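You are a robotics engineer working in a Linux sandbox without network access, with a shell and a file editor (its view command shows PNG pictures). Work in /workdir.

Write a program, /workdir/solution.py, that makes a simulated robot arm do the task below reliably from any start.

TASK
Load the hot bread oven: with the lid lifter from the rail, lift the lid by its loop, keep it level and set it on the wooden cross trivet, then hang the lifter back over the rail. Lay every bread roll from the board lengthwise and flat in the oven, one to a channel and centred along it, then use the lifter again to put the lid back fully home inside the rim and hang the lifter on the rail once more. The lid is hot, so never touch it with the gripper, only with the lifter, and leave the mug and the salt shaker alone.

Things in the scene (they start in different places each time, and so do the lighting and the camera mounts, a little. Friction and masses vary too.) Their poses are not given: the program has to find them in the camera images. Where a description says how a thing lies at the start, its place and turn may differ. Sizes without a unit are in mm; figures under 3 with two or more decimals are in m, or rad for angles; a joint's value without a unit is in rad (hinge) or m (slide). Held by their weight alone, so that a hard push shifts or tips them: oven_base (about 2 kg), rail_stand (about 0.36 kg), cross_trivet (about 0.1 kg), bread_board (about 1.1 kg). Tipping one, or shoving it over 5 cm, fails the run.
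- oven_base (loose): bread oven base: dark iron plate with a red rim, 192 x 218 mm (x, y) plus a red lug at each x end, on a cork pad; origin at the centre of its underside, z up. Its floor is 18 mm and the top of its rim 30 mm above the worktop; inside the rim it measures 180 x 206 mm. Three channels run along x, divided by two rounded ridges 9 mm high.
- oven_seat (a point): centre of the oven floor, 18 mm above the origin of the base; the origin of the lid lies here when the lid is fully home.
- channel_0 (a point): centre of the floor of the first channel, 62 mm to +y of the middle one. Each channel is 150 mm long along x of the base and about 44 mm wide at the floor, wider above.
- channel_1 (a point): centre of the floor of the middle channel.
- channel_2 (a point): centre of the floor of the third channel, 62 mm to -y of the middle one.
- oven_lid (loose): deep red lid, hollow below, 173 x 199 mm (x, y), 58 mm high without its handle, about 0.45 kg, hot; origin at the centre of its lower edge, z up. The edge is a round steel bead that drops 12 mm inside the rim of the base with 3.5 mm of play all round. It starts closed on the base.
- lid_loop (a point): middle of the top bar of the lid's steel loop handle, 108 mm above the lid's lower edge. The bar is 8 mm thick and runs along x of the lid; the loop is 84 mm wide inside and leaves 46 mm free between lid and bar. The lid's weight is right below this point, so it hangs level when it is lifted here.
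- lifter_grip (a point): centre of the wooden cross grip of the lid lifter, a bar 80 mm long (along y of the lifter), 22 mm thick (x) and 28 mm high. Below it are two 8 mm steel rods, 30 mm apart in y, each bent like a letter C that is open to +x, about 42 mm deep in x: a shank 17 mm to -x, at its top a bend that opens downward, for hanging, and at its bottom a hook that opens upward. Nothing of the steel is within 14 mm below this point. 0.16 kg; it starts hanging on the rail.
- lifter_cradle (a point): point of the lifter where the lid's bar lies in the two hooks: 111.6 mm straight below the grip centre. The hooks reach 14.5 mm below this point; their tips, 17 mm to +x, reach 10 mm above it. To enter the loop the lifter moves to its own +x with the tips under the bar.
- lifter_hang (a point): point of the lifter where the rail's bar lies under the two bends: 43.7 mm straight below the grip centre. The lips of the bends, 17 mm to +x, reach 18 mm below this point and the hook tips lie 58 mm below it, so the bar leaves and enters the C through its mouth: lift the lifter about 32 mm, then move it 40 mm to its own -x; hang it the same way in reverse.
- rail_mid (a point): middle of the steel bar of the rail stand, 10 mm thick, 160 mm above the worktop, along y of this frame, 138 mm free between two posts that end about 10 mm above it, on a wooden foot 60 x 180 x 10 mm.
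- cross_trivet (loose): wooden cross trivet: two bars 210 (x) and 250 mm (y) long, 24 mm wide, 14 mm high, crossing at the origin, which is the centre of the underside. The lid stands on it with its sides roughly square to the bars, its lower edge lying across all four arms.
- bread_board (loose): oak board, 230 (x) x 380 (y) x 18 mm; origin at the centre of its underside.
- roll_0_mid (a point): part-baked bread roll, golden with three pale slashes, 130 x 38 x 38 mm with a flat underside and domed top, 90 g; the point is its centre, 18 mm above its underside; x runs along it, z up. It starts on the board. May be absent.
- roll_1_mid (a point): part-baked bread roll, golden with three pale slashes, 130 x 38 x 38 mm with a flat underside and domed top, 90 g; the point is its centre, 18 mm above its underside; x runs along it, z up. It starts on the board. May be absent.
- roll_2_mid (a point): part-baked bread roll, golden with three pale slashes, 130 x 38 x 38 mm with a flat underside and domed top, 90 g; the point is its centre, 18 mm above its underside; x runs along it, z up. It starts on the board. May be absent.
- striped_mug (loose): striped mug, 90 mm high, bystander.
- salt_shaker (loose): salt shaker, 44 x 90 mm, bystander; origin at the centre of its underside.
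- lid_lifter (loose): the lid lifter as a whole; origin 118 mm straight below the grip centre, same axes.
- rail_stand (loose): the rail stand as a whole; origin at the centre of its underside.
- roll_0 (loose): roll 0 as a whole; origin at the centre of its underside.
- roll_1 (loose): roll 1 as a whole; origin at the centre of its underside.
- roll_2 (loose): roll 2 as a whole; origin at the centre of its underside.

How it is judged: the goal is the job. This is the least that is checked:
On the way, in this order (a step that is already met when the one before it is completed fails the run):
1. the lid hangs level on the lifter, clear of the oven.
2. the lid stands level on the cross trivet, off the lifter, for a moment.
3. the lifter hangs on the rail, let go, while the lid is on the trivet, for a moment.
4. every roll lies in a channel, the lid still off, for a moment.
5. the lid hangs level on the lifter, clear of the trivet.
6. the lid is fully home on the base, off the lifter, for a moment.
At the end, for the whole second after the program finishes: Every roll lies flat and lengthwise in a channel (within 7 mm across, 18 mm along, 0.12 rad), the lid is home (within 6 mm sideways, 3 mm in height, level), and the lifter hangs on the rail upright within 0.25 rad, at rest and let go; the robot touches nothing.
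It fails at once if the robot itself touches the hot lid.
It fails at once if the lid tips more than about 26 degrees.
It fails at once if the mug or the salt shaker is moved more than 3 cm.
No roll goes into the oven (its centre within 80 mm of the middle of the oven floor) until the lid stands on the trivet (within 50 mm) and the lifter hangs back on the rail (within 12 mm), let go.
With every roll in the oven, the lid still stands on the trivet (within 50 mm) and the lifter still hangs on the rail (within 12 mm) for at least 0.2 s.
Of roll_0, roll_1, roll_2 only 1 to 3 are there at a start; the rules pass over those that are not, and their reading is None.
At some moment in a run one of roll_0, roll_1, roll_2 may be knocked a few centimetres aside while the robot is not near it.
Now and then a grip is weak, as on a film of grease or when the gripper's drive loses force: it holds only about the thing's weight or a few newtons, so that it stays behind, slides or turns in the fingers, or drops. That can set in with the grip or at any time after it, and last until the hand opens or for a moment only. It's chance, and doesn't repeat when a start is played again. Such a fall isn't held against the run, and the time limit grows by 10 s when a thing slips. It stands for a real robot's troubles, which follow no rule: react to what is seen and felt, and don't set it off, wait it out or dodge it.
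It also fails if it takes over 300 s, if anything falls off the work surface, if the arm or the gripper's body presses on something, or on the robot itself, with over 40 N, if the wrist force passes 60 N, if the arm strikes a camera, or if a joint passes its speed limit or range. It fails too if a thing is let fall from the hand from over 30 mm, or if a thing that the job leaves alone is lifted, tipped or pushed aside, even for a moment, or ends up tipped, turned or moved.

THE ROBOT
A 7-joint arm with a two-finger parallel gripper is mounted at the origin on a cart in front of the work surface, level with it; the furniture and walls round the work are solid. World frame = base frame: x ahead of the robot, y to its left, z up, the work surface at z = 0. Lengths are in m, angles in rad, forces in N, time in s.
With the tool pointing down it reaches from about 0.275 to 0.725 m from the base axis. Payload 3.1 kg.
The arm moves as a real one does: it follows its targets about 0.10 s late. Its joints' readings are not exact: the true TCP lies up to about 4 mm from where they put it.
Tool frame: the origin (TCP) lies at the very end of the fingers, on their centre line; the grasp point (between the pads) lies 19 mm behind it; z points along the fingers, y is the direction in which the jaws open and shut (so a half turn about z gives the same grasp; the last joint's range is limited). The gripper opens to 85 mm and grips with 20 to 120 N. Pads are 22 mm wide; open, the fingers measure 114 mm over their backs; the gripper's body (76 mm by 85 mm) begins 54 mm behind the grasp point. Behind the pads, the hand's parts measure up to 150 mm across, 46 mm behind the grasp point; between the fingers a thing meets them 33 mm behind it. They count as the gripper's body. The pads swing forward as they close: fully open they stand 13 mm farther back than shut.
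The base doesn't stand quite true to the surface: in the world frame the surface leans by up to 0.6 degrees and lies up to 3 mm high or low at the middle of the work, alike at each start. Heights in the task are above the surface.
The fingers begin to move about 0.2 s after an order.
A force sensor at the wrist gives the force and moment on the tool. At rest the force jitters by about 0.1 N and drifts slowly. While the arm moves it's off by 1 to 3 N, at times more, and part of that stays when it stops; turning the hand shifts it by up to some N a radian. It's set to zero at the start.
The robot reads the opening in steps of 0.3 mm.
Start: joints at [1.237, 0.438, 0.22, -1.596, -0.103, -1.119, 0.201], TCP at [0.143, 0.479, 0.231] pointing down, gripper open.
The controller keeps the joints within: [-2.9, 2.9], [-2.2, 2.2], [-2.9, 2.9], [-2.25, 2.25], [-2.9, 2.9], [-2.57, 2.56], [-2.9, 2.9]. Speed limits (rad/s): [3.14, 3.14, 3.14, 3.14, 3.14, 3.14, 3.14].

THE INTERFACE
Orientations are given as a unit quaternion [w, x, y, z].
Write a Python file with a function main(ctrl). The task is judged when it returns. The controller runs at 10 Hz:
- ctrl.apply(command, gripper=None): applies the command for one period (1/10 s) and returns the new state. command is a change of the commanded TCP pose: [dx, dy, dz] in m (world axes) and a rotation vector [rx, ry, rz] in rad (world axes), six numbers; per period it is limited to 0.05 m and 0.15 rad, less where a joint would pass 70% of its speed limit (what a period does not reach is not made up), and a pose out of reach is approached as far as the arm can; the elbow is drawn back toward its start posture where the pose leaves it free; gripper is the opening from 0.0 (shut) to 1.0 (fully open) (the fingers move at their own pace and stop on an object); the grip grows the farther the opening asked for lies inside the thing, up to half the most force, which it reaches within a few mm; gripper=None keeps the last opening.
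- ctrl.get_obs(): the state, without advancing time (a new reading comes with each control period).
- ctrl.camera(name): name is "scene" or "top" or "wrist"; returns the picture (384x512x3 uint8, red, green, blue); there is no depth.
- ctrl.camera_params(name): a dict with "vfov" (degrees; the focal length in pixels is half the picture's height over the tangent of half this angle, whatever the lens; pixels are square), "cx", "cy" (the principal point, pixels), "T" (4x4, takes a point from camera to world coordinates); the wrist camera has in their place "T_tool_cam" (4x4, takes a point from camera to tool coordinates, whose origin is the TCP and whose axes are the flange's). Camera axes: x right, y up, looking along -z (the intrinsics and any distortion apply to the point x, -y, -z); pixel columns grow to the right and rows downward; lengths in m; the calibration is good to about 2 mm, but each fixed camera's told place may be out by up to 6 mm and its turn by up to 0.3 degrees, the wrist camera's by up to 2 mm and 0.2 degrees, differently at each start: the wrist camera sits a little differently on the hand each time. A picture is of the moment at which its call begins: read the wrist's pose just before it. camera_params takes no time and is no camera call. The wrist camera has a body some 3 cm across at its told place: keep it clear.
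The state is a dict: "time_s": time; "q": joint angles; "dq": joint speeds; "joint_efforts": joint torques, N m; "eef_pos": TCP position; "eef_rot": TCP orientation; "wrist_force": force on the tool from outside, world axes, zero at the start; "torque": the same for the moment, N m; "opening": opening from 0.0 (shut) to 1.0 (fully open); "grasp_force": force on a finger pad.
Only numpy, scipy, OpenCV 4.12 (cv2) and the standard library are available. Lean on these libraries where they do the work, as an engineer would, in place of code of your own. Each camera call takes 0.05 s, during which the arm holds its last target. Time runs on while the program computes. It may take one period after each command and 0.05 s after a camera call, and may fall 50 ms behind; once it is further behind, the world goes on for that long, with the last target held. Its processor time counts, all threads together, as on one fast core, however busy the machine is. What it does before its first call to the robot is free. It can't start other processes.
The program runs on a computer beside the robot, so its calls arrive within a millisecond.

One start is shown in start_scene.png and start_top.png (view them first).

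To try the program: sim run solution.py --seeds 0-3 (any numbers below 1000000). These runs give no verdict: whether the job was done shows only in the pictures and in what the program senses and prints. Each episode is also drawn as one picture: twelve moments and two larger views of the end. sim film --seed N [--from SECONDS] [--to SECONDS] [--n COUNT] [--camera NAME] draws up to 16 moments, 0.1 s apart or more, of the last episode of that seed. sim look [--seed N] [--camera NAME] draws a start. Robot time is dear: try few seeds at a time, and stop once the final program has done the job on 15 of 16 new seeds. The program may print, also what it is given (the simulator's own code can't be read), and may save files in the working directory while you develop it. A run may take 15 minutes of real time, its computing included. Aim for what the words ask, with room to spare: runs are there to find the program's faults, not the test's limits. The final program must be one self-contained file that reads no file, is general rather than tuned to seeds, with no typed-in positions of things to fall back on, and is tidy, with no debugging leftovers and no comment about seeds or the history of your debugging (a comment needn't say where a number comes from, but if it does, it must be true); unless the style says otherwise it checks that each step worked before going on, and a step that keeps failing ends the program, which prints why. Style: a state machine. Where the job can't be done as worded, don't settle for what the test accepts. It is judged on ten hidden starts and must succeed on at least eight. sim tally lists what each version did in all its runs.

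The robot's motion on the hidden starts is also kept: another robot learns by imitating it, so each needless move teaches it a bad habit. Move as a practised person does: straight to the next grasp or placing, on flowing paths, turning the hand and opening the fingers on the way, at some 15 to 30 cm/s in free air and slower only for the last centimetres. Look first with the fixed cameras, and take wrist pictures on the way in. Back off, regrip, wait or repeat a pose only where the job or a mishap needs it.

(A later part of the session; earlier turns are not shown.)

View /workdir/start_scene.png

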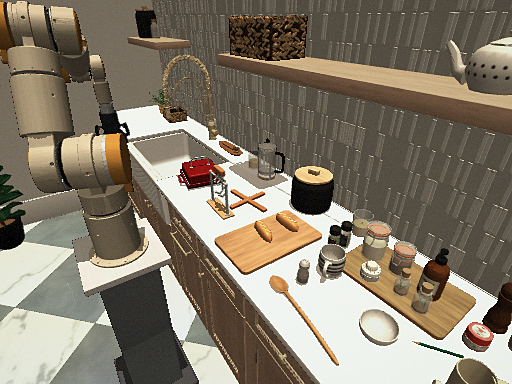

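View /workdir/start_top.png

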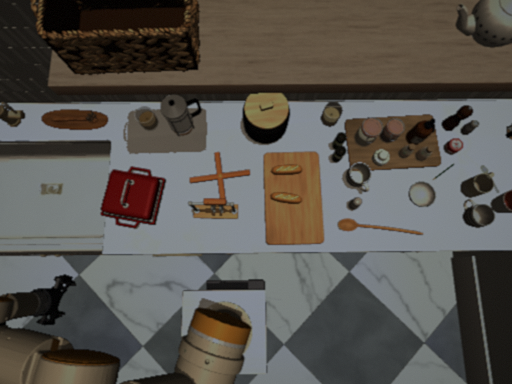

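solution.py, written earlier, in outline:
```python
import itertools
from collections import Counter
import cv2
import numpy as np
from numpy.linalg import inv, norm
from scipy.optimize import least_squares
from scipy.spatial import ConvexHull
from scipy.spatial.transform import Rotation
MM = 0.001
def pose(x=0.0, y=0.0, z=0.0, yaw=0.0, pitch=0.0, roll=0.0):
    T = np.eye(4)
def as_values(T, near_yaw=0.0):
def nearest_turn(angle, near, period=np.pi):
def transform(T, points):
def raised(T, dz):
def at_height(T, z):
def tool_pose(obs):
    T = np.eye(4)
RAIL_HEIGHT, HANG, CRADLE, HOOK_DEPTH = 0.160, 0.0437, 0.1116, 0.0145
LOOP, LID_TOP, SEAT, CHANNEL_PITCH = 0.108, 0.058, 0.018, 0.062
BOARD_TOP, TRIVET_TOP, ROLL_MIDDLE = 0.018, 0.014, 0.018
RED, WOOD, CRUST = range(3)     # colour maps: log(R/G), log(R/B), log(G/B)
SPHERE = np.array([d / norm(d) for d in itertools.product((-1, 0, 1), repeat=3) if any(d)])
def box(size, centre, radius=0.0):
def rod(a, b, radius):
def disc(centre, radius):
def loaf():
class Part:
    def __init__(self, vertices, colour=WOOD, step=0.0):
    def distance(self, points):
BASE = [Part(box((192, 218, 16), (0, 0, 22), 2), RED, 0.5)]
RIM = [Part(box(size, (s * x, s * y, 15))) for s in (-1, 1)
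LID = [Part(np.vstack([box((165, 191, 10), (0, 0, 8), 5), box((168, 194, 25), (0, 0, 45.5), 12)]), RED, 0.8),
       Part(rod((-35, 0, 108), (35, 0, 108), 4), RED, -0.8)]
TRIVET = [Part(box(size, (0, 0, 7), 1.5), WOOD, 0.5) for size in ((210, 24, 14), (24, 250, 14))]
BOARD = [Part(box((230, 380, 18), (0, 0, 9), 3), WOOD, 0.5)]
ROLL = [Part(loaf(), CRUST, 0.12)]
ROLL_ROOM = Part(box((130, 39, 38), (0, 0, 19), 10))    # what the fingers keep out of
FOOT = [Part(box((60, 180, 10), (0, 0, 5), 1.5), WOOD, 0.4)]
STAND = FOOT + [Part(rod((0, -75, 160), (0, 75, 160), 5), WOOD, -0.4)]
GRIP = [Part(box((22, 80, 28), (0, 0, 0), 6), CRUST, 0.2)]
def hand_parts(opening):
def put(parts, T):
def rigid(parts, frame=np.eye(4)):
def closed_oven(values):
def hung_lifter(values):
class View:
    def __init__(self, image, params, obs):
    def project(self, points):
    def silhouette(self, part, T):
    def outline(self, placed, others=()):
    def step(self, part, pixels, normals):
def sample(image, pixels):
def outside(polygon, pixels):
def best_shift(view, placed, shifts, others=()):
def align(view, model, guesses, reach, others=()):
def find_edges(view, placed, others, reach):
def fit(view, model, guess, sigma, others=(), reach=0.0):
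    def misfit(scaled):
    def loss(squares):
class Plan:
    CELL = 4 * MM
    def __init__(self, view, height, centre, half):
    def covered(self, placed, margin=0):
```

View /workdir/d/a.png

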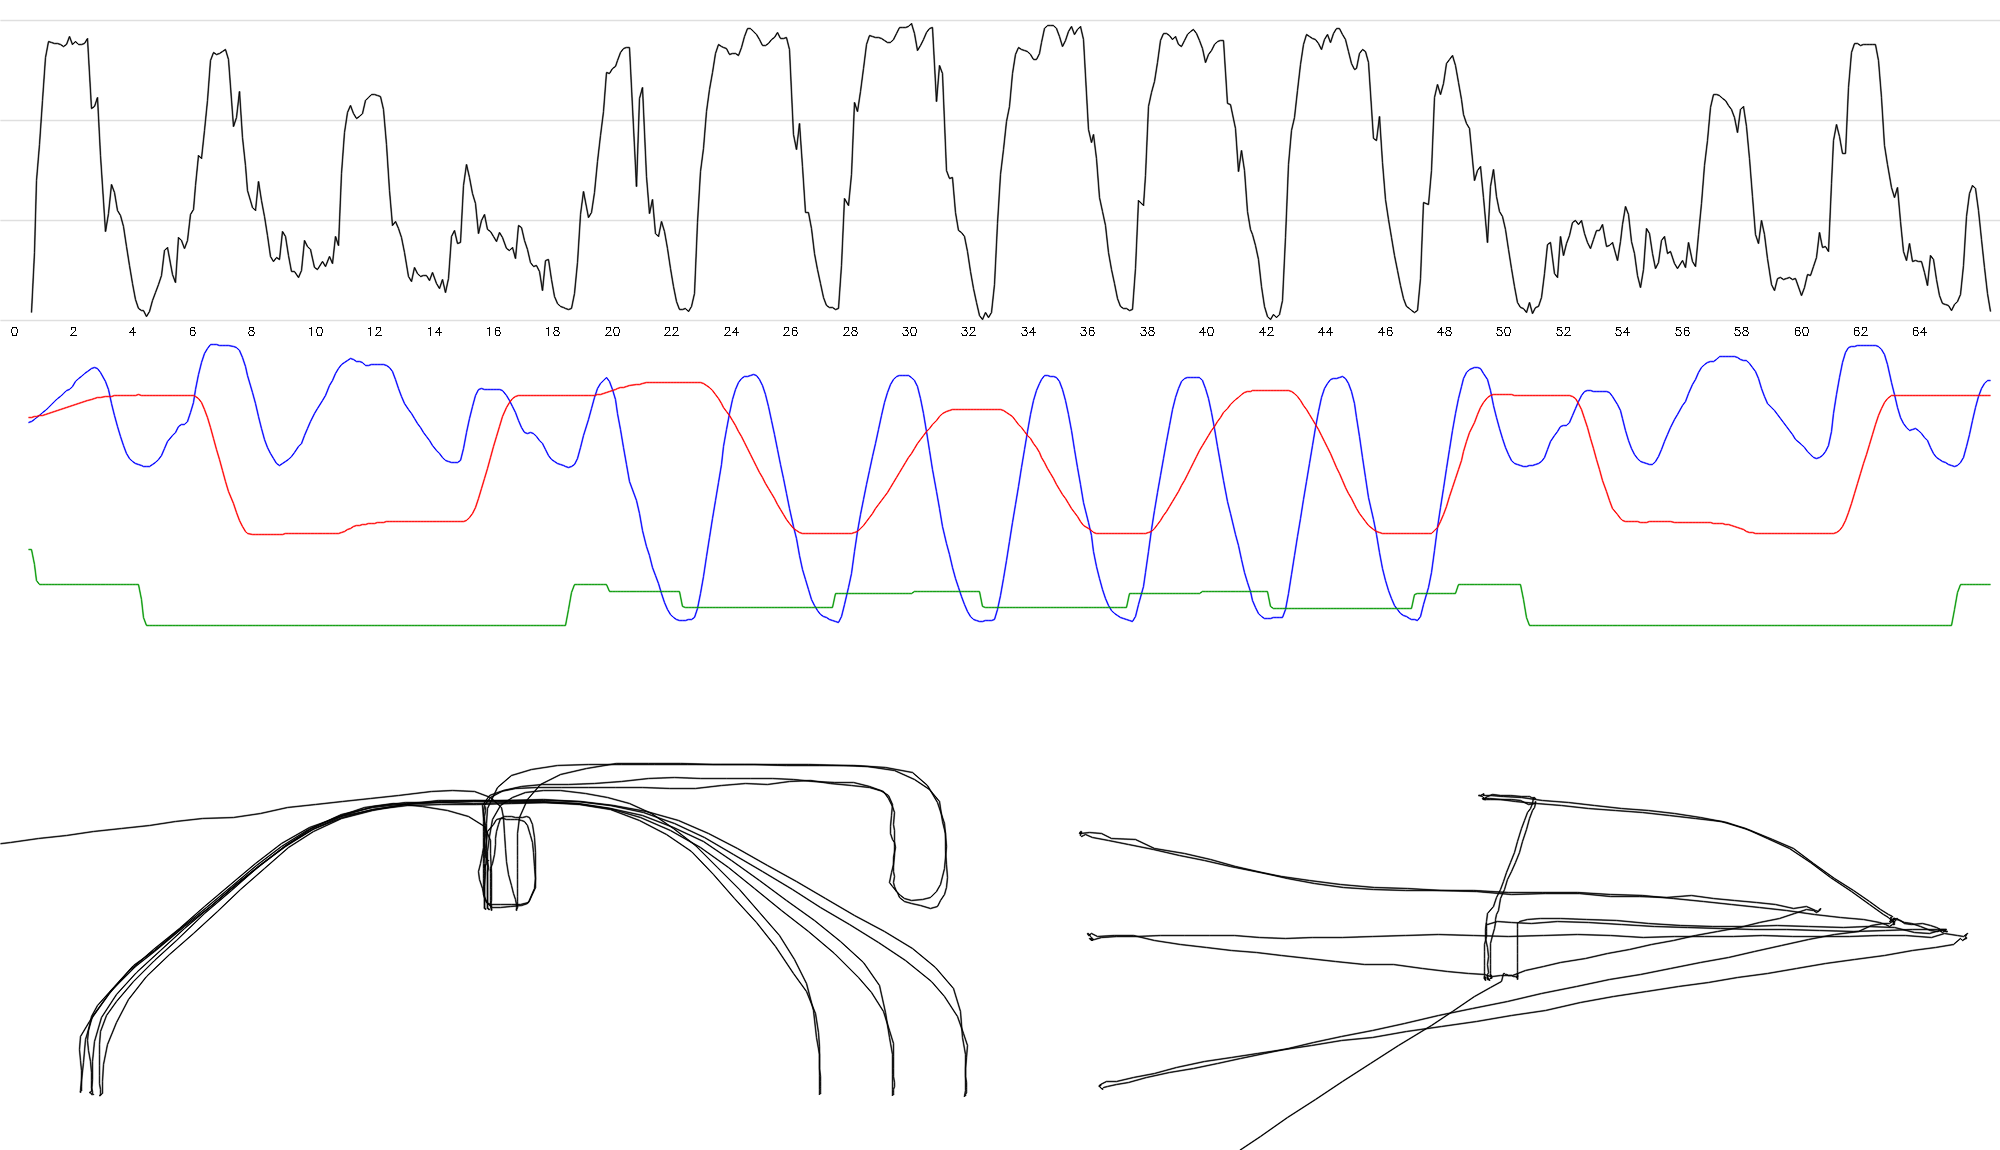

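```bash
cd /workdir && cat > t13.py <<'EOF'
from solution import *
import pickle
L=pickle.load(open('d/layouts.pk','rb')); rng=np.random.default_rng(0)
# also mix the layouts, to get rarer combinations
M=[]
for i in range(400):
    a,b,c=(L[k] for k in rng.integers(len(L),size=3)); j=dict(a,oven=b['oven'],trivet=c['trivet'])
    j['oven_side']=np.sign(j['oven'][1]-j['rail'][1])
    if j['trivet'][0]-j['rail'][0]>.133 and abs(j['oven'][1]-j['rail'][1])>.235: M.append(j)
def run(j):
    class C:
        def get_obs(s): return dict(eef_rot=np.array([0,1.,0,0]),eef_pos=np.zeros(3))
    job=Job(C()); job.__dict__.update(j); job.hold=LIFTER_GRASP; a=job.arm; out=[]
    def tick(lead=None):
        a.trail=a.trail[1:]+[a.trail[-1] if lead is None else lead]
        out.append(pose(*np.average(a.trail,axis=0,weights=WEIGHTS))@inv(job.hold)@inv(job.cradling((0,0,0,0))))
    a.tick=tick
    for loaded in (0,1):
        job.rolls=[] if loaded else [1]
        job.lid=job.trivet+(0,0,TRIVET_TOP,0) if loaded else job.oven+(0,0,SEAT,0)
        a.trail=[as_values(job.cradling(job.lid)@job.hold)]*BLEND
        job.move_lifter(job.lid,0,.051,.07); job.move_lifter(job.lid,0,LID_TRAVEL-job.lid[2],.1); job.carry_lid(); job.move_lid(job.lid_goal()+(0,0,.033,0),.09); a.wait(7)
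    posts=transform(pose(*job.rail[:4]),[(0,.075,0),(0,-.075,0)])
    c=min(norm(np.maximum(np.abs(transform(inv(T),posts)[:,:2])-(.0865,.0995),0),axis=1).min() for T in out)-.008
    far=max(transform(T,[(.0865,y,0) for y in(-.1,.1)])[:,0].max() for T in out if T[1,3]<-.06 or T is out[0])
    return c,far
for S_ in (L,M):
    r=np.array([run(j) for j in S_]); print(len(r),np.sort(r[:,0])[:8].round(3),np.sort(r[:,1])[-5:].round(3))
print(min(abs(j['oven'][1]-j['rail'][1]) for j in L))
EOF
python3 t13.py
```

```text
67 [0.024 0.025 0.026 0.027 0.027 0.028 0.028 0.028] [0.711 0.711 0.712 0.716 0.726]
257 [0.021 0.025 0.027 0.027 0.027 0.027 0.027 0.028] [0.716 0.717 0.726 0.726 0.726]
0.21708808178274078
```

```bash
cd /workdir && cat > rest.py <<'EOF'
import sys; sys.path.insert(0,'/workdir')
import numpy as np
import solution as S, dev
def main(c):
    r0=S.Job.run
    def run(s):
        r0(s); out=[]
        for i in range(10):
            v=s.arm.look(); s.arm.tick()
            val=S.least_squares  # keep the recorder out of these fits
            out.append(v)
        print('lean',[round(f0(v,S.hung_lifter,s.rail,(1e-3,1e-3,1e-4,.01,.01,.1))[0][5]*1e3) for v in out])
    f0=S.fit; S.Job.run=run
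    dev.main(c)
EOF
sim run rest.py --seeds 27-30 | grep -v drawn | tee o.txt; python3 audit.py $(grep -o 'r_[0-9]*$' o.txt | cut -c3-)
```

View /workdir/d/a.png

```text
seed 27: ran (52.55 s, 0.4 s of it while the program computed)
  peaks (forces smoothed over 0.04 s; joint_speed as a share of its limit): {'wrist_N': 11.03, 'joint_speed': 0.4}
  printed:
    22.1 s, pick_roll: the grip went weak
    Done: the oven is loaded and closed, and the lifter is on the rail.
    lean [-21, -21, -20, -20, -20, -21, -21, -21, -21, -22]
    saved r_92441
seed 28: ran (58.45 s, 0.45 s of it while the program computed)
  peaks (forces smoothed over 0.04 s; joint_speed as a share of its limit): {'wrist_N': 11.32, 'joint_speed': 0.63}
  printed:
    Done: the oven is loaded and closed, and the lifter is on the rail.
    lean [-24, -25, -23, -24, -24, -24, -24, -24, -24, -25]
    saved r_20927
seed 29: ran (47.97 s, 0.47 s of it while the program computed)
  peaks (forces smoothed over 0.04 s; joint_speed as a share of its limit): {'wrist_N': 10.63, 'joint_speed': 0.4}
  printed:
    Done: the oven is loaded and closed, and the lifter is on the rail.
    lean [-45, -45, -46, -45, -47, -45, -47, -46, -47, -45]
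    saved r_03994
seed 30: ran (75.83 s, 0.68 s of it while the program computed)
  peaks (forces smoothed over 0.04 s; joint_speed as a share of its limit): {'wrist_N': 12.94, 'joint_speed': 0.58}
  printed:
    42.2 s, pick_roll: the grip went weak
    55.0 s, take_lifter: the grip went weak
    Done: the oven is loaded and closed, and the lifter is on the rail.
    lean [-2, -2, -1, -1, -1, -1, -2, -2, -1, -2]
    saved r_71444
4 run
92441 locate4 899 | locate6 8 | survey4 8 | hung_lifter6 868778 | hung_lifter1 078988 | reach_lifter4 9 | track_lifter6 999999996999999996 | lid4 9999 | standing_lid6 999 | sling6 9999 | rolls4 99 | roll4 99999 | place_roll5 8 | place_roll4 99
    lid home err [ 0.3 -0.1  0.4  4.8  7.8  0.7]  trivet err [-0.3  0.4  1.5] rolls [-1.2 -0.2  2.   2.9]
    lift 207:-1.6 211:-2.2 218:-8.4 226:-7.3  down 236:-7.2 232:-6.7 227:-6.6 223:-7.2 219:-6.4 215:-1.2 211:-1.5
    peaks [('4.3', 10, 'take_lifter'), ('9.6', 9, 'move_lifter')]
20927 locate4 999 | locate6 7 | survey4 99 | hung_lifter6 788788 | hung_lifter1 099999 | reach_lifter4 9 | track_lifter6 999999997899999998 | lid4 9999 | standing_lid6 999 | sling6 9999 | rolls4 99 | roll4 99999 | place_roll5 88 | place_roll4 9999
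    lid home err [-1.1  0.2  0.2 -1.7 10.  -0.2]  trivet err [-0.5  0.8  0.5] rolls [-1.1 -1.   2.7  0.6] [-1.5 -0.7  2.1  1.9]
    lift 206:-2.2 212:-1.7 221:-8.1 229:-6.8  down 239:-6.9 235:-6.5 231:-6.4 226:-5.7 222:-6.4 219:-1.1 214:-1.0
    peaks []
03994 locate4 999 | locate6 7 | survey4 9 | hung_lifter6 788488 | hung_lifter1 099499 | reach_lifter4 9 | track_lifter6 899999999999999996 | lid4 7989 | standing_lid6 999 | sling6 9999 | rolls4 9 | roll4 99 | place_roll5 8 | place_roll4 69
    lid home err [-0.7 -0.4  0.7  1.9  6.  -2.7]  trivet err [-0.5  0.2  0.7] rolls [-1.7 -0.2  4.4  1.5]
    lift 204:-1.2 207:-2.8 214:-4.9 222:-6.7  down 236:-6.4 232:-6.3 228:-6.5 224:-6.1 220:-6.5 216:-1.5 212:-0.9
    peaks [('17.9', 11, 'hang_lifter'), ('21.7', 9, 'pick_roll')]
71444 locate4 999 | locate6 7 | survey4 999 | hung_lifter6 678887 | hung_lifter1 588988 | reach_lifter4 8 | track_lifter6 899999997899999997 | lid4 6989 | standing_lid6 999 | sling6 9999 | rolls4 9999 | roll4 999997999888 | place_roll5 988 | place_roll4 695979
    lid home err [-0.6 -0.6  0.1  2.3  5.6 -0.9]  trivet err [-0.3 -0.4  0.1] rolls [-2.4  1.3  3.9  8.8] [-2.1  1.6  3.5 -0.2] [-1.5  0.2  3.7 11.3]
    lift 205:-1.5 212:-1.4 220:-4.8 227:-7.3 234:-7.5  down 238:-7.0 234:-6.9 230:-7.2 226:-6.4 222:-6.7 218:-1.4 214:-1.4
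    peaks [('11.9', 9, 'move_lid'), ('56.4', 9, 'retake_lifter')]
```

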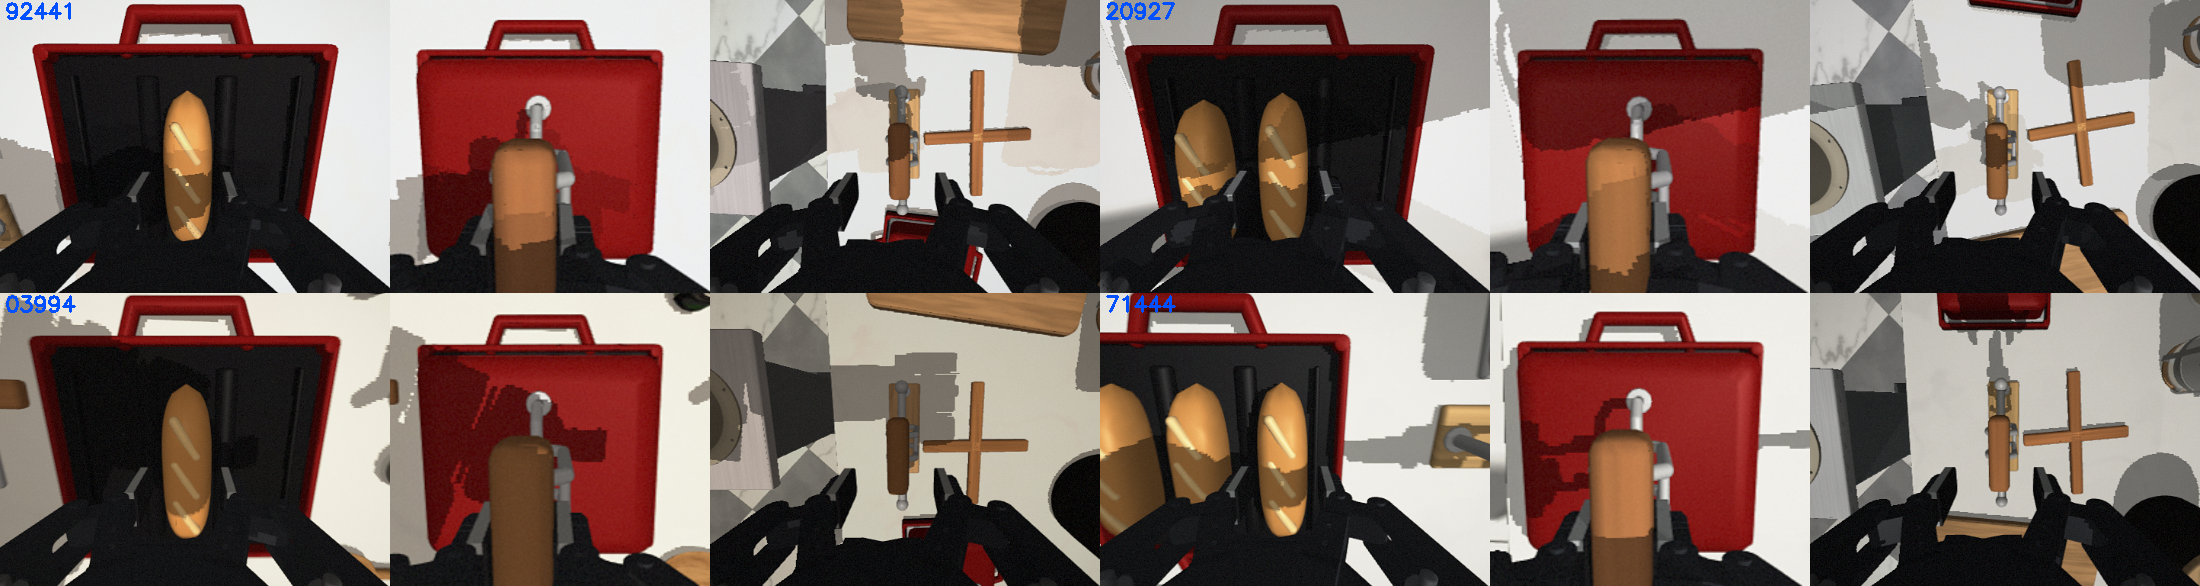

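```bash
cd /workdir && python3 show.py r_92441 l 21.2 27 | cut -c1-110;  python3 show.py r_71444 l 41.3 42.6 | cut -c1-110; python3 show.py r_71444 l 53.8 58 | cut -c1-110
```

```text
21.20 [ 541.9  354.2   50.6 1713.    -1.6   -3.8] [0.1 0.1 0.1] [-0.01 -0.   -0.01] 49.9 0.0
21.30 [ 541.9  354.5   43.7 1713.3   -1.8   -3.9] [-0.5  0.2  0.3] [ 0.01 -0.03  0.  ] 49.9 0.0
21.40 [ 540.7  353.9   37.8 1714.1   -0.5   -1.8] [-0.3 -0.1 -0.5] [-0.    0.01  0.  ] 49.9 0.0
21.50 [ 540.1  353.5   34.  1714.6    0.7   -0.9] [-0.1  0.   0. ] [ 0.01  0.01 -0.01] 49.9 0.0
21.60 [ 540.1  353.1   32.1 1714.6    2.    -1.3] [-0.   0.2  0.2] [ 0.01 -0.01 -0.  ] 49.9 0.0
21.70 [ 540.1  352.7   31.6 1716.4    3.4   -1.6] [0.3 0.4 0.1] [ 0.   -0.02 -0.  ] 49.9 0.0
21.80 [ 539.   352.8   31.1 1716.1    2.4    0.7] [-0.6  0.3  1.5] [ 0.01 -0.2   0.01] 36.9 1.4
21.90 [ 539.   353.4   31.4 1716.3    1.     0.1] [1.4 2.4 7.1] [ 0.15 -0.06 -0.  ] 35.7 63.3
   -> pick_roll 1022 [0.5396 0.3537 0.0914 1.7145 0.     0.    ]
22.00 [ 538.6  353.2   31.4 1716.1    1.     1. ] [0.7 0.2 2.9] [ 0.03 -0.13  0.02] 35.7 62.8
22.10 [ 538.5  353.9   31.5 1715.    -1.4    1.8] [-0.2  0.2 -1.3] [-0.02  0.01  0.  ] 36.7 11.7
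   -> put_back_roll 1056 [0.5396 0.3537 0.0434 1.7145 0.     0.    ]
   -> put_back_roll 1056 [0.5396 0.3537 0.0334 1.7145 0.     0.    ]
22.20 [ 538.1  354.1   32.6 1714.3   -1.5    4.1] [-0.2  0.4 -0.4] [ 0.01 -0.01 -0.  ] 36.7 7.8
22.30 [ 538.   353.6   33.4 1713.8   -0.3    5.3] [ 0.2  0.4 -0.8] [ 0.  0. -0.] 36.7 7.6
22.40 [ 539.   353.7   36.8 1713.8   -0.2    2.5] [-0.2  0.3 -0.5] [-0.02  0.03 -0.01] 36.7 6.8
22.50 [ 540.3  354.1   40.1 1713.8   -0.9   -1.2] [-0.5  0.4 -0.6] [-0.01  0.02  0.  ] 36.7 6.1
22.60 [ 540.6  354.3   41.5 1714.    -1.1   -2.4] [-0.2  0.2 -0.8] [-0.    0.02 -0.01] 36.7 6.7
22.70 [ 540.5  354.1   41.5 1714.1   -0.8   -2.3] [-0.2  0.2 -0.5] [ 0.03  0.01 -0.02] 36.7 7.8
22.80 [ 540.4  353.8   41.5 1714.2   -0.1   -2.3] [-0.3  0.3 -1. ] [0.02 0.01 0.  ] 36.7 7.8
22.90 [ 540.5  353.5   41.7 1714.3    0.8   -2.8] [-0.1 -0.  -1. ] [0.01 0.02 0.  ] 36.7 7.8
23.00 [ 540.7  353.6   39.9 1714.3    0.5   -3.1] [-0.6 -0.   0.3] [-0.02  0.09  0.  ] 36.7 8.5
23.10 [ 540.1  353.7   36.1 1714.4    0.1   -1.2] [0.6 0.5 0.9] [ 0.01 -0.08  0.01] 36.7 9.6
23.20 [ 539.4  353.6   33.3 1714.4    0.2    1. ] [0.6 0.3 0.8] [ 0.01 -0.08  0.01] 36.7 10.6
   -> find_roll 1063 [0.5396 0.3537 0.1004 1.7145 0.     0.    ]
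23.30 [ 538.8  353.6   32.1 1714.5    0.2    2.4] [ 0.   0.2 -0.1] [ 0.01 -0.    0.01] 49.2 0.0
23.40 [ 539.1  354.1   32.7 1714.6   -0.9    1.5] [0.2 0.4 0.5] [ 0.   -0.01 -0.  ] 49.9 0.0
23.50 [ 538.2  354.1   33.4 1714.5   -1.4    4.2] [ 0.4  0.4 -1.4] [ 0.02 -0.02  0.  ] 49.9 0.0
23.60 [ 538.2  352.8   41.7 1714.2    1.5    4.6] [-0.2  0.3 -0.1] [-0.    0.01  0.  ] 49.9 0.0
23.70 [ 540.   352.6   54.9 1713.6    2.3   -0.1] [-0.3  0.3 -0.1] [-0.03 -0.01 -0.01] 49.9 0.0
23.80 [ 540.   354.1   68.6 1715.3    0.9   -2.3] [0.1 0.8 0.4] [ 0.01 -0.01 -0.  ] 49.9 0.0
23.90 [ 539.2  356.    80.8 1717.7   -0.7   -2.6] [0.2 0.2 0.6] [ 0.01  0.02 -0.01] 49.9 0.0
24.00 [ 538.9  356.5   90.3 1718.5   -1.    -2.5] [-0.   0.4  0.1] [0.01 0.01 0.  ] 49.9 0.0
24.10 [ 539.3  355.5   96.3 1716.9   -0.8   -1.9] [-0.2 -0.   0.7] [-0.01  0.   -0.  ] 49.9 0.0
24.20 [ 539.7  354.2   99.1 1714.9   -0.4   -0.8] [0.2 0.2 0.3] [-0.01 -0.02  0.  ] 49.9 0.0
24.30 [ 539.7  353.4   99.5 1713.8   -0.1    0.5] [ 0.2  0.2 -0.1] [ 0.   -0.01  0.02] 49.9 0.0
   -> travel 614 [0.5415 0.3548 0.1014 1.7152 0.     0.    ]
24.45 [ 539.6  353.3   99.6 1713.8   -0.2    1.1] [ 0.1  0.3 -0. ] [-0.01  0.01  0.01] 49.9 0.0
   -> pick_roll 1012 [0.5415 0.3548 0.0756 1.7151 0.     0.    ]
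24.60 [ 540.   353.5  100.  1713.6   -0.6    0.6] [-0.2  0.2 -0.1] [ 0.   -0.01 -0.01] 49.9 0.0
24.70 [ 540.5  353.8  100.4 1713.4   -1.2   -0.3] [-0.1  0.3 -0.2] [ 0.01 -0.02  0.01] 49.9 0.0
24.80 [ 540.8  353.9  100.6 1713.2   -1.6   -1. ] [0.2 0.4 0.1] [-0.01 -0.01  0.01] 49.9 0.0
   -> pick_roll 1016 [0.5415 0.3546 0.0306 1.7147 0.     0.    ]
24.95 [ 540.9  354.6   96.8 1712.9   -3.2   -0. ] [-0.   0.3  0.2] [0.01 0.01 0.01] 49.9 0.0
25.05 [ 542.4  354.1   90.9 1711.9   -3.2   -0.8] [-0.2  0.8  0.4] [ 0.   -0.    0.01] 49.9 0.0
25.15 [ 544.4  353.5   83.4 1710.6   -2.2   -2.7] [0.9 0.3 0.4] [-0.01 -0.04  0.  ] 49.9 0.0
25.25 [ 543.5  354.2   74.4 1712.5   -1.2   -1.7] [-0.1 -0.1 -0. ] [0.02 0.   0.  ] 49.9 0.0
25.35 [ 541.7  354.6   64.6 1714.8    0.3    0.6] [-0.1 -0.1  0.6] [0.01 0.02 0.02] 49.9 0.0
25.45 [ 541.1  354.7   55.6 1715.7    1.1    0.9] [0.4 0.3 0.1] [ 0.01 -0.    0.  ] 49.9 0.0
25.55 [ 541.   354.6   47.5 1715.9    1.4    1. ] [-0.1  0.5  0.3] [-0.    0.01 -0.01] 49.9 0.0
25.65 [ 540.9  354.5   40.8 1715.9    1.6    1.1] [-0.3 -0.1  0.3] [-0.01 -0.   -0.01] 49.9 0.0
25.75 [ 540.9  354.5   35.9 1715.7    1.5    0.9] [-0.2 -0.1 -0.1] [ 0.   -0.01  0.01] 49.9 0.0
25.85 [ 541.1  354.6   32.8 1715.5    1.2    0.5] [0.4 0.  0.1] [-0.02 -0.01 -0.01] 49.9 0.0
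25.95 [ 541.2  354.6   31.2 1715.3    0.9    0.2] [-0.   0.1 -0.2] [ 0.   -0.01  0.  ] 49.9 0.0
26.05 [ 541.5  354.5   30.9 1715.2    0.9   -0.3] [-0.  -0.1  0. ] [-0.01 -0.    0.  ] 49.9 0.0
26.15 [ 541.6  354.4   30.9 1715.1    1.1   -0.6] [0.1 0.2 0.8] [0.02 0.01 0.  ] 36.7 0.8
26.25 [ 542.   354.8   31.2 1715.     0.6   -1.9] [0.3 1.3 2. ] [ 0.03  0.06 -0.01] 35.7 62.1
   -> pick_roll 1022 [0.5415 0.3546 0.0906 1.7147 0.     0.    ]
26.35 [ 541.9  354.5   31.2 1715.     1.1   -1.5] [-1.   0.7  4.3] [ 0.08  0.24 -0.01] 35.7 62.7
26.45 [ 541.9  354.5   31.2 1715.5    1.    -1.5] [-0.9  0.4  4.9] [ 0.03  0.2  -0.05] 35.7 62.7
26.55 [ 539.   352.7   31.5 1715.7    3.8    6.5] [-0.4  0.1 -2.2] [-0.02  0.02 -0.01] 35.7 62.0
   -> travel 608 [0.53   0.1716 0.27   1.1652 0.     0.    ]
26.65 [ 537.6  351.5   40.  1715.     6.5    9.7] [-0.2  0.1 -1.6] [-0.03  0.01  0.  ] 35.7 62.0
26.75 [ 539.   353.2   55.9 1711.7    2.6    3.4] [ 0.1  1.  -1.3] [ 0.03 -0.03 -0.  ] 35.7 62.0
26.85 [ 539.5  351.8   74.5 1700.8   -2.4   -0.4] [-0.5  0.2 -2. ] [0.06 0.04 0.  ] 35.7 62.0
26.95 [ 541.2  345.6   95.3 1674.6   -7.6   -5.2] [-0.3  1.4 -1. ] [ 0.07 -0.04 -0.01] 35.7 61.9
41.33 [ 640.3 -283.6   41.  1453.     0.1   -0.1] [ 0.1  0.1 -0.5] [-0.03  0.   -0.01] 49.9 0.0
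41.43 [ 639.9 -282.5   33.4 1455.2   -0.1    1.3] [ 0.4 -0.  -0.4] [-0.02  0.   -0.01] 49.9 0.0
41.53 [ 640.3 -281.2   28.3 1457.3    0.     1.2] [ 0.1 -0.2 -0.4] [-0.   -0.01 -0.02] 49.9 0.0
41.63 [ 640.5 -280.7   25.2 1458.5    0.8    0.9] [-0.3  0.1 -0.2] [-0.   -0.02  0.  ] 49.9 0.0
41.73 [ 640.5 -280.9   23.7 1458.8    2.2    0.7] [0.4 0.2 0.1] [-0.   -0.02 -0.  ] 49.9 0.0
41.83 [ 640.4 -281.5   23.4 1458.6    3.8    0.5] [ 0.1  0.1 -0.2] [-0.02  0.01 -0.01] 49.9 0.0
41.93 [ 640.1 -281.2   23.2 1458.2    2.3    0.8] [0.3 0.1 1.1] [-0.03 -0.02 -0.  ] 36.7 1.2
42.03 [ 640.5 -280.8   23.5 1458.5    1.3   -0.6] [2.9 0.7 6.1] [ 0.01 -0.06 -0.02] 35.9 62.1
   -> pick_roll 1022 [ 0.6401 -0.281   0.083   1.4584  0.      0.    ]
42.13 [ 640.1 -280.6   23.4 1458.7    0.5    0.2] [ 1.4 -0.3  6.2] [-0.05 -0.15 -0.03] 35.9 62.3
42.23 [ 639.4 -279.8   22.7 1459.3   -1.6    1.6] [ 0.4 -0.6  0.5] [-0.09 -0.06 -0.  ] 36.7 6.4
   -> put_back_roll 1056 [ 0.6401 -0.281   0.0355  1.4584  0.      0.    ]
   -> put_back_roll 1056 [ 0.6401 -0.281   0.0255  1.4584  0.      0.    ]
42.33 [ 638.6 -278.6   22.8 1459.5   -4.6    4.3] [ 0.2  0.5 -0.9] [-0.02 -0.02 -0.  ] 36.7 3.1
42.43 [ 638.5 -279.    24.3 1458.9   -4.4    5. ] [-0.3  0.6 -1. ] [-0.    0.01 -0.  ] 36.7 2.9
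42.53 [ 639.7 -280.4   28.6 1458.1   -1.9    1.4] [ 0.5 -0.  -0.2] [-0.02  0.01 -0.02] 36.7 2.5
53.83 [ 486.5   54.1  222.4 1597.1 -102.9    0.4] [-0.1  0.2 -0.4] [-0.11 -0.   -0.02] 56.1 0.0
53.93 [ 486.4   55.   211.5 1599.9 -101.8    1.1] [-0.4  0.2 -0.5] [-0.12 -0.02 -0.01] 56.1 0.0
54.03 [ 486.    56.2  201.9 1602.1 -101.1    2.6] [ 0.1  0.7 -0.2] [-0.09 -0.02 -0.02] 56.1 0.0
54.13 [ 485.8   57.1  194.7 1603.5 -100.6    2.9] [ 0.3 -0.4 -0.5] [-0.1  -0.02 -0.03] 56.1 0.0
54.23 [ 485.8   57.6  189.5 1603.8 -100.2    2.6] [ 0.3 -0.3 -0.5] [-0.1  -0.01 -0.  ] 56.1 0.0
54.33 [ 485.8   57.7  186.2 1603.8  -99.9    2.2] [ 0.5  0.4 -0.1] [-0.11 -0.02 -0.01] 56.1 0.0
54.43 [ 486.    57.5  184.7 1604.3  -99.2    1.4] [ 0.5  0.3 -0.1] [-0.09 -0.02 -0.01] 56.1 0.0
54.53 [ 486.1   56.9  184.4 1605.   -98.1    0.4] [ 0.3  0.3 -0.2] [-0.12 -0.01 -0.  ] 56.1 0.0
54.63 [ 485.9   56.4  184.3 1605.8  -96.9    0.3] [ 0.2  0.2 -0.1] [-0.1  -0.02 -0.01] 42.8 0.0
54.73 [ 485.3   56.5  184.1 1605.1  -97.7    1.2] [-0.3  0.5 -0.2] [-0.11 -0.01 -0.02] 27.8 0.0
54.83 [ 485.1   56.9  184.  1604.2  -99.     1.3] [ 1.5 -0.1  4.1] [-0.08 -0.37 -0.05] 21.1 59.2
   -> take_lifter 689 [ 0.4858  0.0573  0.2225  1.6039 -0.1     0.    ]
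54.93 [ 485.    57.   184.  1603.4  -99.8    1.2] [ 2.3 -0.5  2.5] [-0.23 -0.28 -0.04] 21.1 59.3
55.03 [ 485.5   57.9  184.3 1602.9 -101.7    0.5] [-0.6  0.5 -1.5] [-0.13  0.06  0.01] 21.7 13.9
   -> retake_lifter 698 [ 0.4858  0.0573  0.198   1.6039 -0.1     0.    ]
   -> retake_lifter 698 [ 0.4858  0.0573  0.186   1.6039 -0.1     0.    ]
55.13 [ 486.7   58.3  185.5 1603.1 -102.4   -1.5] [-0.5 -0.  -0.5] [-0.1   0.13 -0.  ] 21.9 3.4
55.23 [ 486.3   58.   186.2 1603.  -101.8    0.1] [-0.8  0.3 -0.3] [-0.1   0.18  0.01] 21.9 3.3
55.33 [ 485.9   57.7  186.8 1603.1 -101.3    2. ] [ 0.   0.1 -1.7] [-0.14 -0.01  0.  ] 21.1 61.3
55.43 [ 485.5   57.6  187.7 1603.1 -101.     3.8] [-0.1  0.  -1.7] [-0.15 -0.02 -0.  ] 21.1 61.3
55.53 [ 485.6   57.4  190.3 1603.2 -100.5    2.7] [ 0.2  0.1 -1.4] [-0.14 -0.02 -0.01] 21.1 61.3
55.63 [ 486.1   57.3  193.3 1603.7 -100.2   -0.4] [ 0.4  0.5 -1.4] [-0.14 -0.05 -0.01] 21.1 61.3
55.73 [ 486.4   57.3  195.2 1603.9  -99.9   -2.1] [ 0.3  0.1 -1.3] [-0.13 -0.02 -0.01] 21.1 61.3
55.83 [ 486.3   57.3  195.4 1604.   -99.9   -2.2] [ 0.2 -0.  -2.1] [-0.14 -0.03 -0.01] 21.1 61.3
55.93 [ 486.    57.1  195.5 1604.2  -99.4   -2.2] [ 0.4  0.3 -1.8] [-0.13 -0.04 -0.01] 21.1 61.3
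56.03 [ 486.    56.9  195.4 1604.3  -98.9   -2.9] [-0.5  0.  -1.8] [-0.15  0.04  0.  ] 21.1 61.3
56.13 [ 488.    57.4  193.7 1604.4  -99.8   -6.8] [ 0.4  0.3 -1.6] [-0.14 -0.02 -0.  ] 21.1 61.4
56.23 [ 487.6   57.5  190.2 1604.  -100.4   -4.1] [ 0.3 -0.3 -1.8] [-0.14 -0.02  0.01] 21.1 61.4
56.33 [ 485.9   57.3  186.9 1603.6 -100.3    0.6] [ 0.4 -0.  -2. ] [-0.14  0.01 -0.01] 21.1 61.4
56.43 [ 485.6   57.3  185.9 1603.6 -100.1    1.3] [-1.5  0.7  8.3] [0.19 0.38 0.02] 21.1 62.7
   -> take_lifter 682 [ 0.4858  0.0573  0.184   1.6039 -0.1     0.    ]
56.53 [ 485.4   57.3  185.  1603.7 -100.1    1.5] [ 0.1  0.5 -0. ] [-0.11 -0.01 -0.01] 34.4 0.0
56.63 [ 485.3   57.3  184.7 1603.8 -100.1    1.7] [ 0.3 -0.1  0.2] [-0.09  0.   -0.  ] 49.2 0.0
56.73 [ 485.3   57.2  184.6 1603.8 -100.     1.5] [ 0.4 -0.  -0.1] [-0.11 -0.01 -0.  ] 56.1 0.0
56.83 [ 485.2   57.2  184.3 1603.8 -100.     1.5] [0.3 0.1 0.2] [-0.11 -0.02 -0.01] 56.1 0.0
56.93 [ 485.1   57.2  184.  1603.8  -99.9    1.5] [ 0.2  0.1 -0.5] [-0.11 -0.02 -0.01] 56.1 0.0
57.03 [ 485.1   57.2  183.8 1603.8  -99.9    1.5] [ 0.2  0.  -0.2] [-0.1  -0.02 -0.01] 56.1 0.0
57.13 [ 485.    57.2  183.5 1603.8  -99.8    1.6] [ 0.3 -0.1 -0.2] [-0.11 -0.03 -0.02] 56.1 0.0
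57.23 [ 484.9   57.1  183.4 1603.9  -99.8    1.9] [ 0.4  0.2 -0. ] [-0.09 -0.01 -0.  ] 56.1 0.0
57.33 [ 484.7   57.1  183.3 1603.9  -99.7    2.1] [ 0.5  0.1 -0.1] [-0.11 -0.01 -0.01] 42.8 0.0
57.43 [ 484.8   57.1  183.4 1603.8  -99.7    1.9] [ 0.   0.3 -0.5] [-0.12 -0.01 -0.02] 27.8 0.0
57.53 [ 485.7   57.2  183.9 1603.8 -100.     0.4] [-0.4  0.  -0.8] [-0.15  0.19  0.  ] 21.1 59.4
   -> take_lifter 689 [ 0.4858  0.0573  0.222   1.6039 -0.1     0.    ]
57.63 [ 486.3   57.4  184.2 1603.7 -100.3   -0.8] [-0.9  0.  -1. ] [-0.14  0.17  0.01] 21.1 59.4
57.73 [ 487.1   57.5  184.6 1603.7 -100.7   -2.4] [-0.5  0.3 -0.9] [-0.15  0.18  0.02] 21.1 59.4
57.83 [ 487.6   57.8  185.4 1603.6 -101.2   -2.5] [-0.4  0.4 -1.3] [-0.1   0.09 -0.01] 21.1 59.4
57.93 [ 485.9   57.5  187.1 1603.2 -100.8    3.4] [-0.2  0.8 -2.8] [-0.15  0.01 -0.  ] 21.1 59.2
```

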